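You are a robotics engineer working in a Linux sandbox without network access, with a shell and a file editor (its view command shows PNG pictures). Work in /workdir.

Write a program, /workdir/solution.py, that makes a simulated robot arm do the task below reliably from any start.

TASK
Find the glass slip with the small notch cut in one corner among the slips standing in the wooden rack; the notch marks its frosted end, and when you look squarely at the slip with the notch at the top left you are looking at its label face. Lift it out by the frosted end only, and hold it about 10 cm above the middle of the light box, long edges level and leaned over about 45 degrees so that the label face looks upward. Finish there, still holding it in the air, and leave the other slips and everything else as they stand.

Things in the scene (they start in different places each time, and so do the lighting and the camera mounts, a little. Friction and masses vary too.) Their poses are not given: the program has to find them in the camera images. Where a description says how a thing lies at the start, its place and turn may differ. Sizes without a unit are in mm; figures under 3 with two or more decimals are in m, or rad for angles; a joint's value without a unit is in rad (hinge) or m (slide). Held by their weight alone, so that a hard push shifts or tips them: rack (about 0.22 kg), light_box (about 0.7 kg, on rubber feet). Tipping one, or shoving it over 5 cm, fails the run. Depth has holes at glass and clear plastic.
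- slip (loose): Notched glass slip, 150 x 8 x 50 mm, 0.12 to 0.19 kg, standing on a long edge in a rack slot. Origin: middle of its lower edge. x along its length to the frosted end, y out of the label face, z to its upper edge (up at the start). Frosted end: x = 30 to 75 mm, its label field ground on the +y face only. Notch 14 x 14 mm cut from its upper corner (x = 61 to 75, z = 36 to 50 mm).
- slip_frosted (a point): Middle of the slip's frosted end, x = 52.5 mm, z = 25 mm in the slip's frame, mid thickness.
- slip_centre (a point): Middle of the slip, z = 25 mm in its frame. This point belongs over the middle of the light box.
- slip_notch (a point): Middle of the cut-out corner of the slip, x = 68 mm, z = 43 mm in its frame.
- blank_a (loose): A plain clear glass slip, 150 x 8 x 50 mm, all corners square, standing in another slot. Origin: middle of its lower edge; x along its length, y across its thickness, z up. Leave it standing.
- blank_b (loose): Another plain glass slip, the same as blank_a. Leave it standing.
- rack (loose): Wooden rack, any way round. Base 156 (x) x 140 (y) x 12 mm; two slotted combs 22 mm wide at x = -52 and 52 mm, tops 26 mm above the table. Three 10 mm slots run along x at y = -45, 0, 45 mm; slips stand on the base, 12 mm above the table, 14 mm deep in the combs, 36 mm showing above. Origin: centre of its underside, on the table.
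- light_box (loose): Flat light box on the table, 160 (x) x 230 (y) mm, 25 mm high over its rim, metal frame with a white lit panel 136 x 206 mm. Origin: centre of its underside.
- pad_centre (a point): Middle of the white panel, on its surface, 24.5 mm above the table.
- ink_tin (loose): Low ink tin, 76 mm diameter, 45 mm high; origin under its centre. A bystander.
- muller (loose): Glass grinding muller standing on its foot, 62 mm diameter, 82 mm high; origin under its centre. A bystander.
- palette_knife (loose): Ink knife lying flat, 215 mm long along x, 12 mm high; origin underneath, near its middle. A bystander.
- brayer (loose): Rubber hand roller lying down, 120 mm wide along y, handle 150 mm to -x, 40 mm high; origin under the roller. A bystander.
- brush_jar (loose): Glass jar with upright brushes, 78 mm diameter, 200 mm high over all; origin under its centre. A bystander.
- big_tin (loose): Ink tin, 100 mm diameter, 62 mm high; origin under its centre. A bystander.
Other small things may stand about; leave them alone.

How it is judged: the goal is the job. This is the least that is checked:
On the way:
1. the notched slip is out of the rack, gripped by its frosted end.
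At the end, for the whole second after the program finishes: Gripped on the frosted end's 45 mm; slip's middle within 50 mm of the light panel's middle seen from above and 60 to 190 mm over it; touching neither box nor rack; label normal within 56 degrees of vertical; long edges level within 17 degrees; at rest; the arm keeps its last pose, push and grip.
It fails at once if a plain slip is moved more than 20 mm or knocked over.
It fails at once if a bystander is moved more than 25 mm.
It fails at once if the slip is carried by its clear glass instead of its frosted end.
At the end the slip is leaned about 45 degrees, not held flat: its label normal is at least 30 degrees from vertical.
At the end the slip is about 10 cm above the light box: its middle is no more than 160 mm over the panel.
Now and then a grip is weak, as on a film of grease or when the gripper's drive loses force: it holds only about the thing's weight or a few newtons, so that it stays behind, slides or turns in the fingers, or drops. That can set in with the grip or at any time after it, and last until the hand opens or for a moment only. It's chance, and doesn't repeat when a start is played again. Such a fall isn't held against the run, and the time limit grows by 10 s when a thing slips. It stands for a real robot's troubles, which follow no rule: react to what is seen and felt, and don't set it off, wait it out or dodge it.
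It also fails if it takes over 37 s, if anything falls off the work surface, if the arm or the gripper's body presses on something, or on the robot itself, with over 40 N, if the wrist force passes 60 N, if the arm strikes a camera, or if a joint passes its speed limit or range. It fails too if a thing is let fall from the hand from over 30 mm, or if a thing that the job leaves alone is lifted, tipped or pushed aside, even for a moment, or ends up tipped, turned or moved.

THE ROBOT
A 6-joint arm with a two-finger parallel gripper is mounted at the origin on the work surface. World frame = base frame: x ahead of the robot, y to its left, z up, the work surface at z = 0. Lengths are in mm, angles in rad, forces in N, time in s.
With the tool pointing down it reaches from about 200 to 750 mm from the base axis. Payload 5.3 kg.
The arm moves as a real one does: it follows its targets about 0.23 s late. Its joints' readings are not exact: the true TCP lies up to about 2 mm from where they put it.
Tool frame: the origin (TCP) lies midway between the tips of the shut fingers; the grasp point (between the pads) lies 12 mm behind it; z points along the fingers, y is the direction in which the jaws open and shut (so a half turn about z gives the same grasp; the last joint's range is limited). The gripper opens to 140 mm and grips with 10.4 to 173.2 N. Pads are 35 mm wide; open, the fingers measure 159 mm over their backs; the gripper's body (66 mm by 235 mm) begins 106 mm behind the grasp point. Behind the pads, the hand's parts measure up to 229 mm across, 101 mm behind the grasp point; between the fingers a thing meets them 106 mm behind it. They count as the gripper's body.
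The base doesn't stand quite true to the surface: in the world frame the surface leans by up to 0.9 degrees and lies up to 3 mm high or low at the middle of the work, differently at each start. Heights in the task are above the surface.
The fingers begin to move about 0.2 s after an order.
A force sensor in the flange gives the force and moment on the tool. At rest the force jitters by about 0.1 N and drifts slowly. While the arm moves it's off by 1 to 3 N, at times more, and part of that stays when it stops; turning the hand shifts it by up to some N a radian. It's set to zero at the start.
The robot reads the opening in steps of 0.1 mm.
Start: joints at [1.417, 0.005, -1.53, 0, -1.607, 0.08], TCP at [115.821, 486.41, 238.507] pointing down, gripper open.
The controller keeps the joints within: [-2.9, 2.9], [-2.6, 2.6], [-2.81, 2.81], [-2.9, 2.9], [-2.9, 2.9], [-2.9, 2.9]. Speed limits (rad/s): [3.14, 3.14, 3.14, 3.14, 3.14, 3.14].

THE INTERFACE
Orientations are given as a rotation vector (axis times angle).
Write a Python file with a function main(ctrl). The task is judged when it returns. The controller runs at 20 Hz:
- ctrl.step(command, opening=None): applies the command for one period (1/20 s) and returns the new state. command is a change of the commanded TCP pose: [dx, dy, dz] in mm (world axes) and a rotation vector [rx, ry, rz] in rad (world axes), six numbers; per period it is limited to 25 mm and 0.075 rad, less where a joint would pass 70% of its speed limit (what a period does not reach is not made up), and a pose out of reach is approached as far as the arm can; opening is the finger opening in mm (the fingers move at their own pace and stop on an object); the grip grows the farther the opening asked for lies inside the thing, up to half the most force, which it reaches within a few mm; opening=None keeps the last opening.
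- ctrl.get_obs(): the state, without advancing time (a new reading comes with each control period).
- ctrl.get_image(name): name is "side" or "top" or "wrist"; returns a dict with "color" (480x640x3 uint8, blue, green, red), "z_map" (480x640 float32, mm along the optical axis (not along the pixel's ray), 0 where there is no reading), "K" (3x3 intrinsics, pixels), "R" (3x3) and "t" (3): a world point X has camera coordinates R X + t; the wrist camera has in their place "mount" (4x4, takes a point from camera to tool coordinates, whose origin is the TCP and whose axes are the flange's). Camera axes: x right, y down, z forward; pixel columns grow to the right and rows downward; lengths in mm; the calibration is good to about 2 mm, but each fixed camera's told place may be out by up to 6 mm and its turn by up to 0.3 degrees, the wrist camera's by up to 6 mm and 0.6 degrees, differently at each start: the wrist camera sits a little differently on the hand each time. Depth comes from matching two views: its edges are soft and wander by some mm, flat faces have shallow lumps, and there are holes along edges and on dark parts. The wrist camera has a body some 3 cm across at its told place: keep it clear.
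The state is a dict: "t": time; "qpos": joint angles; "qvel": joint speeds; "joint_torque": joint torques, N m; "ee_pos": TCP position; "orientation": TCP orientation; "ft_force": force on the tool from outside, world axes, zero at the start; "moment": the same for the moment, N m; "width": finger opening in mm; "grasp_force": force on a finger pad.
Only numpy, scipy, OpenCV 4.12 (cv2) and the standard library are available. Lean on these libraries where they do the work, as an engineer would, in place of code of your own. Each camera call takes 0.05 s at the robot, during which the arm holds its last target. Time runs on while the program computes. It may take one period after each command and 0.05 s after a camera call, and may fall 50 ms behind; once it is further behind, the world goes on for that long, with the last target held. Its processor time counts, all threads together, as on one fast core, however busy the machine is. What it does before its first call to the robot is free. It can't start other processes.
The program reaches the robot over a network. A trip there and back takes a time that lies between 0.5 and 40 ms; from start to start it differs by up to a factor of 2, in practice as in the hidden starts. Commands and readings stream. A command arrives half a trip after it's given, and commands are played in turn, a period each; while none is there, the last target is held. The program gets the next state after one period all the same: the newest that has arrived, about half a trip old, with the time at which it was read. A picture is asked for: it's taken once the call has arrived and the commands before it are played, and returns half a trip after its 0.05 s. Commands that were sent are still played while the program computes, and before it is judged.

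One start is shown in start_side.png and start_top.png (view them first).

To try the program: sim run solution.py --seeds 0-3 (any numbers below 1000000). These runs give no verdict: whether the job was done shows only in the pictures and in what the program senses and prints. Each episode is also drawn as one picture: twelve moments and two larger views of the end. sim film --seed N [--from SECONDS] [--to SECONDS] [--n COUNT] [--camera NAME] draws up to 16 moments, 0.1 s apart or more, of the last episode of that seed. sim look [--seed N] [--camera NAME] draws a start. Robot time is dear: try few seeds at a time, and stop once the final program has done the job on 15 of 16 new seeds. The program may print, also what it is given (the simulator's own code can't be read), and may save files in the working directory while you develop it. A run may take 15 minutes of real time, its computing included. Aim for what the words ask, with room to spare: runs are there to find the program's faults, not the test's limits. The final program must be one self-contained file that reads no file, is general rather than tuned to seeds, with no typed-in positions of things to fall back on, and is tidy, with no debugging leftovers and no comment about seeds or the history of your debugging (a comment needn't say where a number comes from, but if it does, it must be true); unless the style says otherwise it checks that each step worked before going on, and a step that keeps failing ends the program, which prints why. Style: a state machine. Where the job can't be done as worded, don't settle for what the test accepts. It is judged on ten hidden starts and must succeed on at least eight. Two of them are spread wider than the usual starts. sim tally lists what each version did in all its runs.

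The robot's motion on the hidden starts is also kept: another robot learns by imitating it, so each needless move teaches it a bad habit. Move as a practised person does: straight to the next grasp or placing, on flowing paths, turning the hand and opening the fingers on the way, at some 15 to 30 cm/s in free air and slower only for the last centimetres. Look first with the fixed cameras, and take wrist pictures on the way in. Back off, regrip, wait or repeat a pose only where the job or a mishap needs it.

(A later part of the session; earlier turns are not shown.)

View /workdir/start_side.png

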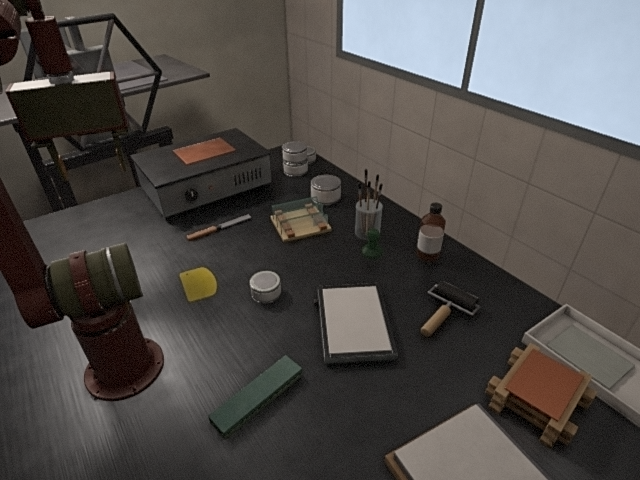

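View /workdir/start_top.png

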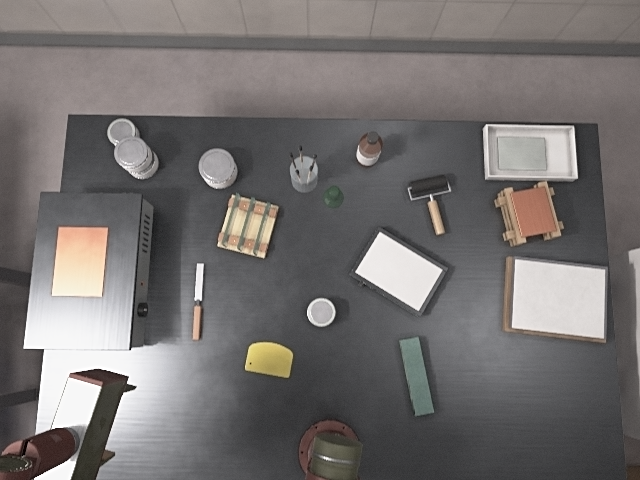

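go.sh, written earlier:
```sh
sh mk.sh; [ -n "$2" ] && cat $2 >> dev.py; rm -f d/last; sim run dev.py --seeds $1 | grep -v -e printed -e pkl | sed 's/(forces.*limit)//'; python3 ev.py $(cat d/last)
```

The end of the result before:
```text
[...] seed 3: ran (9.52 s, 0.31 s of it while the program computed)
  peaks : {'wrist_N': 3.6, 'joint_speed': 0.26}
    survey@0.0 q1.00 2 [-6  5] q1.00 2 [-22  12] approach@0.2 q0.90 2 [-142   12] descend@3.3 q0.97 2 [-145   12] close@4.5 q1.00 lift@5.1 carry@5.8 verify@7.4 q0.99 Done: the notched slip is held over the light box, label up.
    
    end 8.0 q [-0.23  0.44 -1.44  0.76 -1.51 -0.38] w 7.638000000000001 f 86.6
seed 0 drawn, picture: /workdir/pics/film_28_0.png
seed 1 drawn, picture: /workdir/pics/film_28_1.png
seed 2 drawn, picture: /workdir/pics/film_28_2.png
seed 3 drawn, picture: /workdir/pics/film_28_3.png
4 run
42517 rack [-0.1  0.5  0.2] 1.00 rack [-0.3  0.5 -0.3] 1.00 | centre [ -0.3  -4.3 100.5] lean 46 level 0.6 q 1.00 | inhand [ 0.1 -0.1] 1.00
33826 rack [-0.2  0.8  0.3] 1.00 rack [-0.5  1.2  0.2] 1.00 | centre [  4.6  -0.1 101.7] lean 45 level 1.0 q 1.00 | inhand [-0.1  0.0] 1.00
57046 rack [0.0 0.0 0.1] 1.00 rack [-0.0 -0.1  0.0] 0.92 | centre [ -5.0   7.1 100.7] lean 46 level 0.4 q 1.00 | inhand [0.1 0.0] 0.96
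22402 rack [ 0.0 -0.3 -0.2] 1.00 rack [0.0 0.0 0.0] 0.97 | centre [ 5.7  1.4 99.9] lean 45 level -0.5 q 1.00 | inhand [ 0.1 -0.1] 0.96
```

```bash
cd /workdir; cat > hook.txt <<'E'
def HOOK(r,op):
    key=int(abs(r.I[0]['t'][0])*1000);st,dt,val,n=FAULTS[key] if key in FAULTS else DEFAULT(key)
    if not hasattr(r,'k') and r.st==st and r.L[-1]['t']-r.t0>=dt: r.k=n;print('FAULT',(st,dt,val,n),'%.2f'%r.L[-1]['t'],end=' ')
    if getattr(r,'k',0)>0:
        r.k-=1
        if op>12 or (n>20 and r.k<n-14 and max(o['grasp_force'] for o in r.L[-6:])==0): r.k=0
        else: return val
    return op
E
(cat hook.txt; echo "FAULTS={33826:('lift',0.3,7.99,999),57046:('carry',0.5,7.99,999),22402:('carry',1.0,8.3,2),42517:('carry',1.3,8.2,10)}") > h.py; sh go.sh 0-3 h.py
```

```text
seed 0: ran (15.11 s, 0.35 s of it while the program computed)
  peaks : {'wrist_N': 31.24, 'joint_speed': 0.24}
    survey@0.0 q1.00 4 [-7  7] q1.00 4 [-23   6] approach@0.2 q0.90 4 [-133    6] descend@3.6 q0.94 4 [-142    6] close@4.8 q1.00 lift@5.4 FAULT ('lift', 0.3, 7.99, 999) 5.71 the grip gave on lifting; next: assess
    assess@6.1 put_back@6.5 search@7.8 q0.95 q0.95 fetch@8.7 close@10.0 q1.00 lift@10.6 carry@11.2 verify@13.1 q0.99 Done: the notched slip is held over the light box, label up.
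    
    end 13.6 q [-0.12  0.52 -1.32  0.72 -1.63 -0.46] w 7.638000000000001 f 86.6
seed 1: stopped at 37.00 s: out of time (37.0 s, 1.04 s of it while the program computed)
  peaks : {'wrist_N': 26.81, 'joint_speed': 0.38}
    survey@0.0 q1.00 2 [-3  2] q0.94 2 [-15  20] approach@0.2 q0.95 2 [-126   33] descend@3.6 q0.97 2 [-178   24] close@4.8 q0.98 lift@5.3 carry@6.0 FAULT ('carry', 0.5, 7.99, 999) 6.51 the grip gave on the way; next: assess
    assess@6.9 set_down@7.4 the slip dropped; next: search
    search@10.1 q0.43 q0.44 q0.28 q0.31 q0.96 q0.96 fetch@10.7 q0.97 q0.99 q1.00 close@16.7 q0.88 lift@17.2 the grip gave on lifting; next: assess
    assess@17.8 search@18.1 q0.94 q0.95 fetch@18.8 q0.97 q1.00 q1.00 close@23.6 the fingers got no firm grip; next: search
    search@24.5 q0.94 q0.94 fetch@25.1 q0.96 q1.00 q1.00 close@30.3 q0.94 lift@30.9 the grip gave on lifting; next: assess
    assess@31.1 search@31.1 q0.95 q0.94 fetch@31.7 q0.97 q1.00 q1.00 
    end 37.0 q [ 0.48  0.24 -1.7   0.05 -1.29 -1.06] w 77.988 f 0.1
seed 2: ran (11.02 s, 0.43 s of it while the program computed)
  peaks : {'wrist_N': 2.99, 'joint_speed': 0.34}
    survey@0.0 q1.00 3 [-3  1] q0.97 3 [-18  15] approach@0.2 q0.98 3 [-42  46] descend@3.6 q0.96 3 [-53  48] close@4.7 q1.00 lift@5.3 carry@6.0 FAULT ('carry', 1.0, 8.3, 2) 7.01 the grip gave on the way; next: assess
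    assess@7.4 q1.00 carry@8.1 verify@8.9 q0.99 Done: the notched slip is held over the light box, label up.
    
    end 9.5 q [-0.46 -0.01 -1.97  0.9  -1.12  0.1 ] w 7.638000000000001 f 86.6
seed 3: ran (20.42 s, 0.36 s of it while the program computed)
  peaks : {'wrist_N': 12.72, 'joint_speed': 0.35}
    survey@0.0 q1.00 2 [-6  5] q1.00 2 [-22  12] approach@0.2 q0.91 2 [-142   12] descend@3.3 q0.96 2 [-144   12] close@4.5 q1.00 lift@5.1 carry@5.8 FAULT ('carry', 1.3, 8.2, 10) 7.08 the grip gave on the way; next: assess
    assess@7.5 set_down@7.8 q0.99 search@14.7 q0.99 q0.99 fetch@15.3 close@16.0 q1.00 lift@16.5 carry@17.2 verify@18.4 q1.00 Done: the notched slip is held over the light box, label up.
    
    end 18.9 q [-0.24  0.44 -1.44  0.76 -1.51 -0.38] w 7.638000000000001 f 86.6
seed 0 drawn, picture: /workdir/pics/film_32_0.png
seed 1 drawn, picture: /workdir/pics/film_32_1.png
seed 2 drawn, picture: /workdir/pics/film_32_2.png
seed 3 drawn, picture: /workdir/pics/film_32_3.png
4 run
22402 rack [-0.3 -0.1 -0.2] 0.98 rack [-0.0  0.0  0.0] 0.97 | centre [ 6.2  2.7 99.8] lean 45 level 0.1 q 1.00 | inhand [0.1 0.0] 1.00
33826 rack [-0.1  0.8  0.4] 1.00 rack [-0.5  1.1  0.2] 1.00 | centre [  3.9   0.6 101.3] lean 45 level 1.7 q 1.00 | inhand [0.0 0.2] 1.00
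42517 rack [-0.1  0.4  0.2] 1.00 rack [-0.4  0.5 -0.3] 1.00 | centre [  0.1  -5.9 101.5] lean 45 level -0.3 q 1.00 | inhand [-0.1  0.1] 1.00
```

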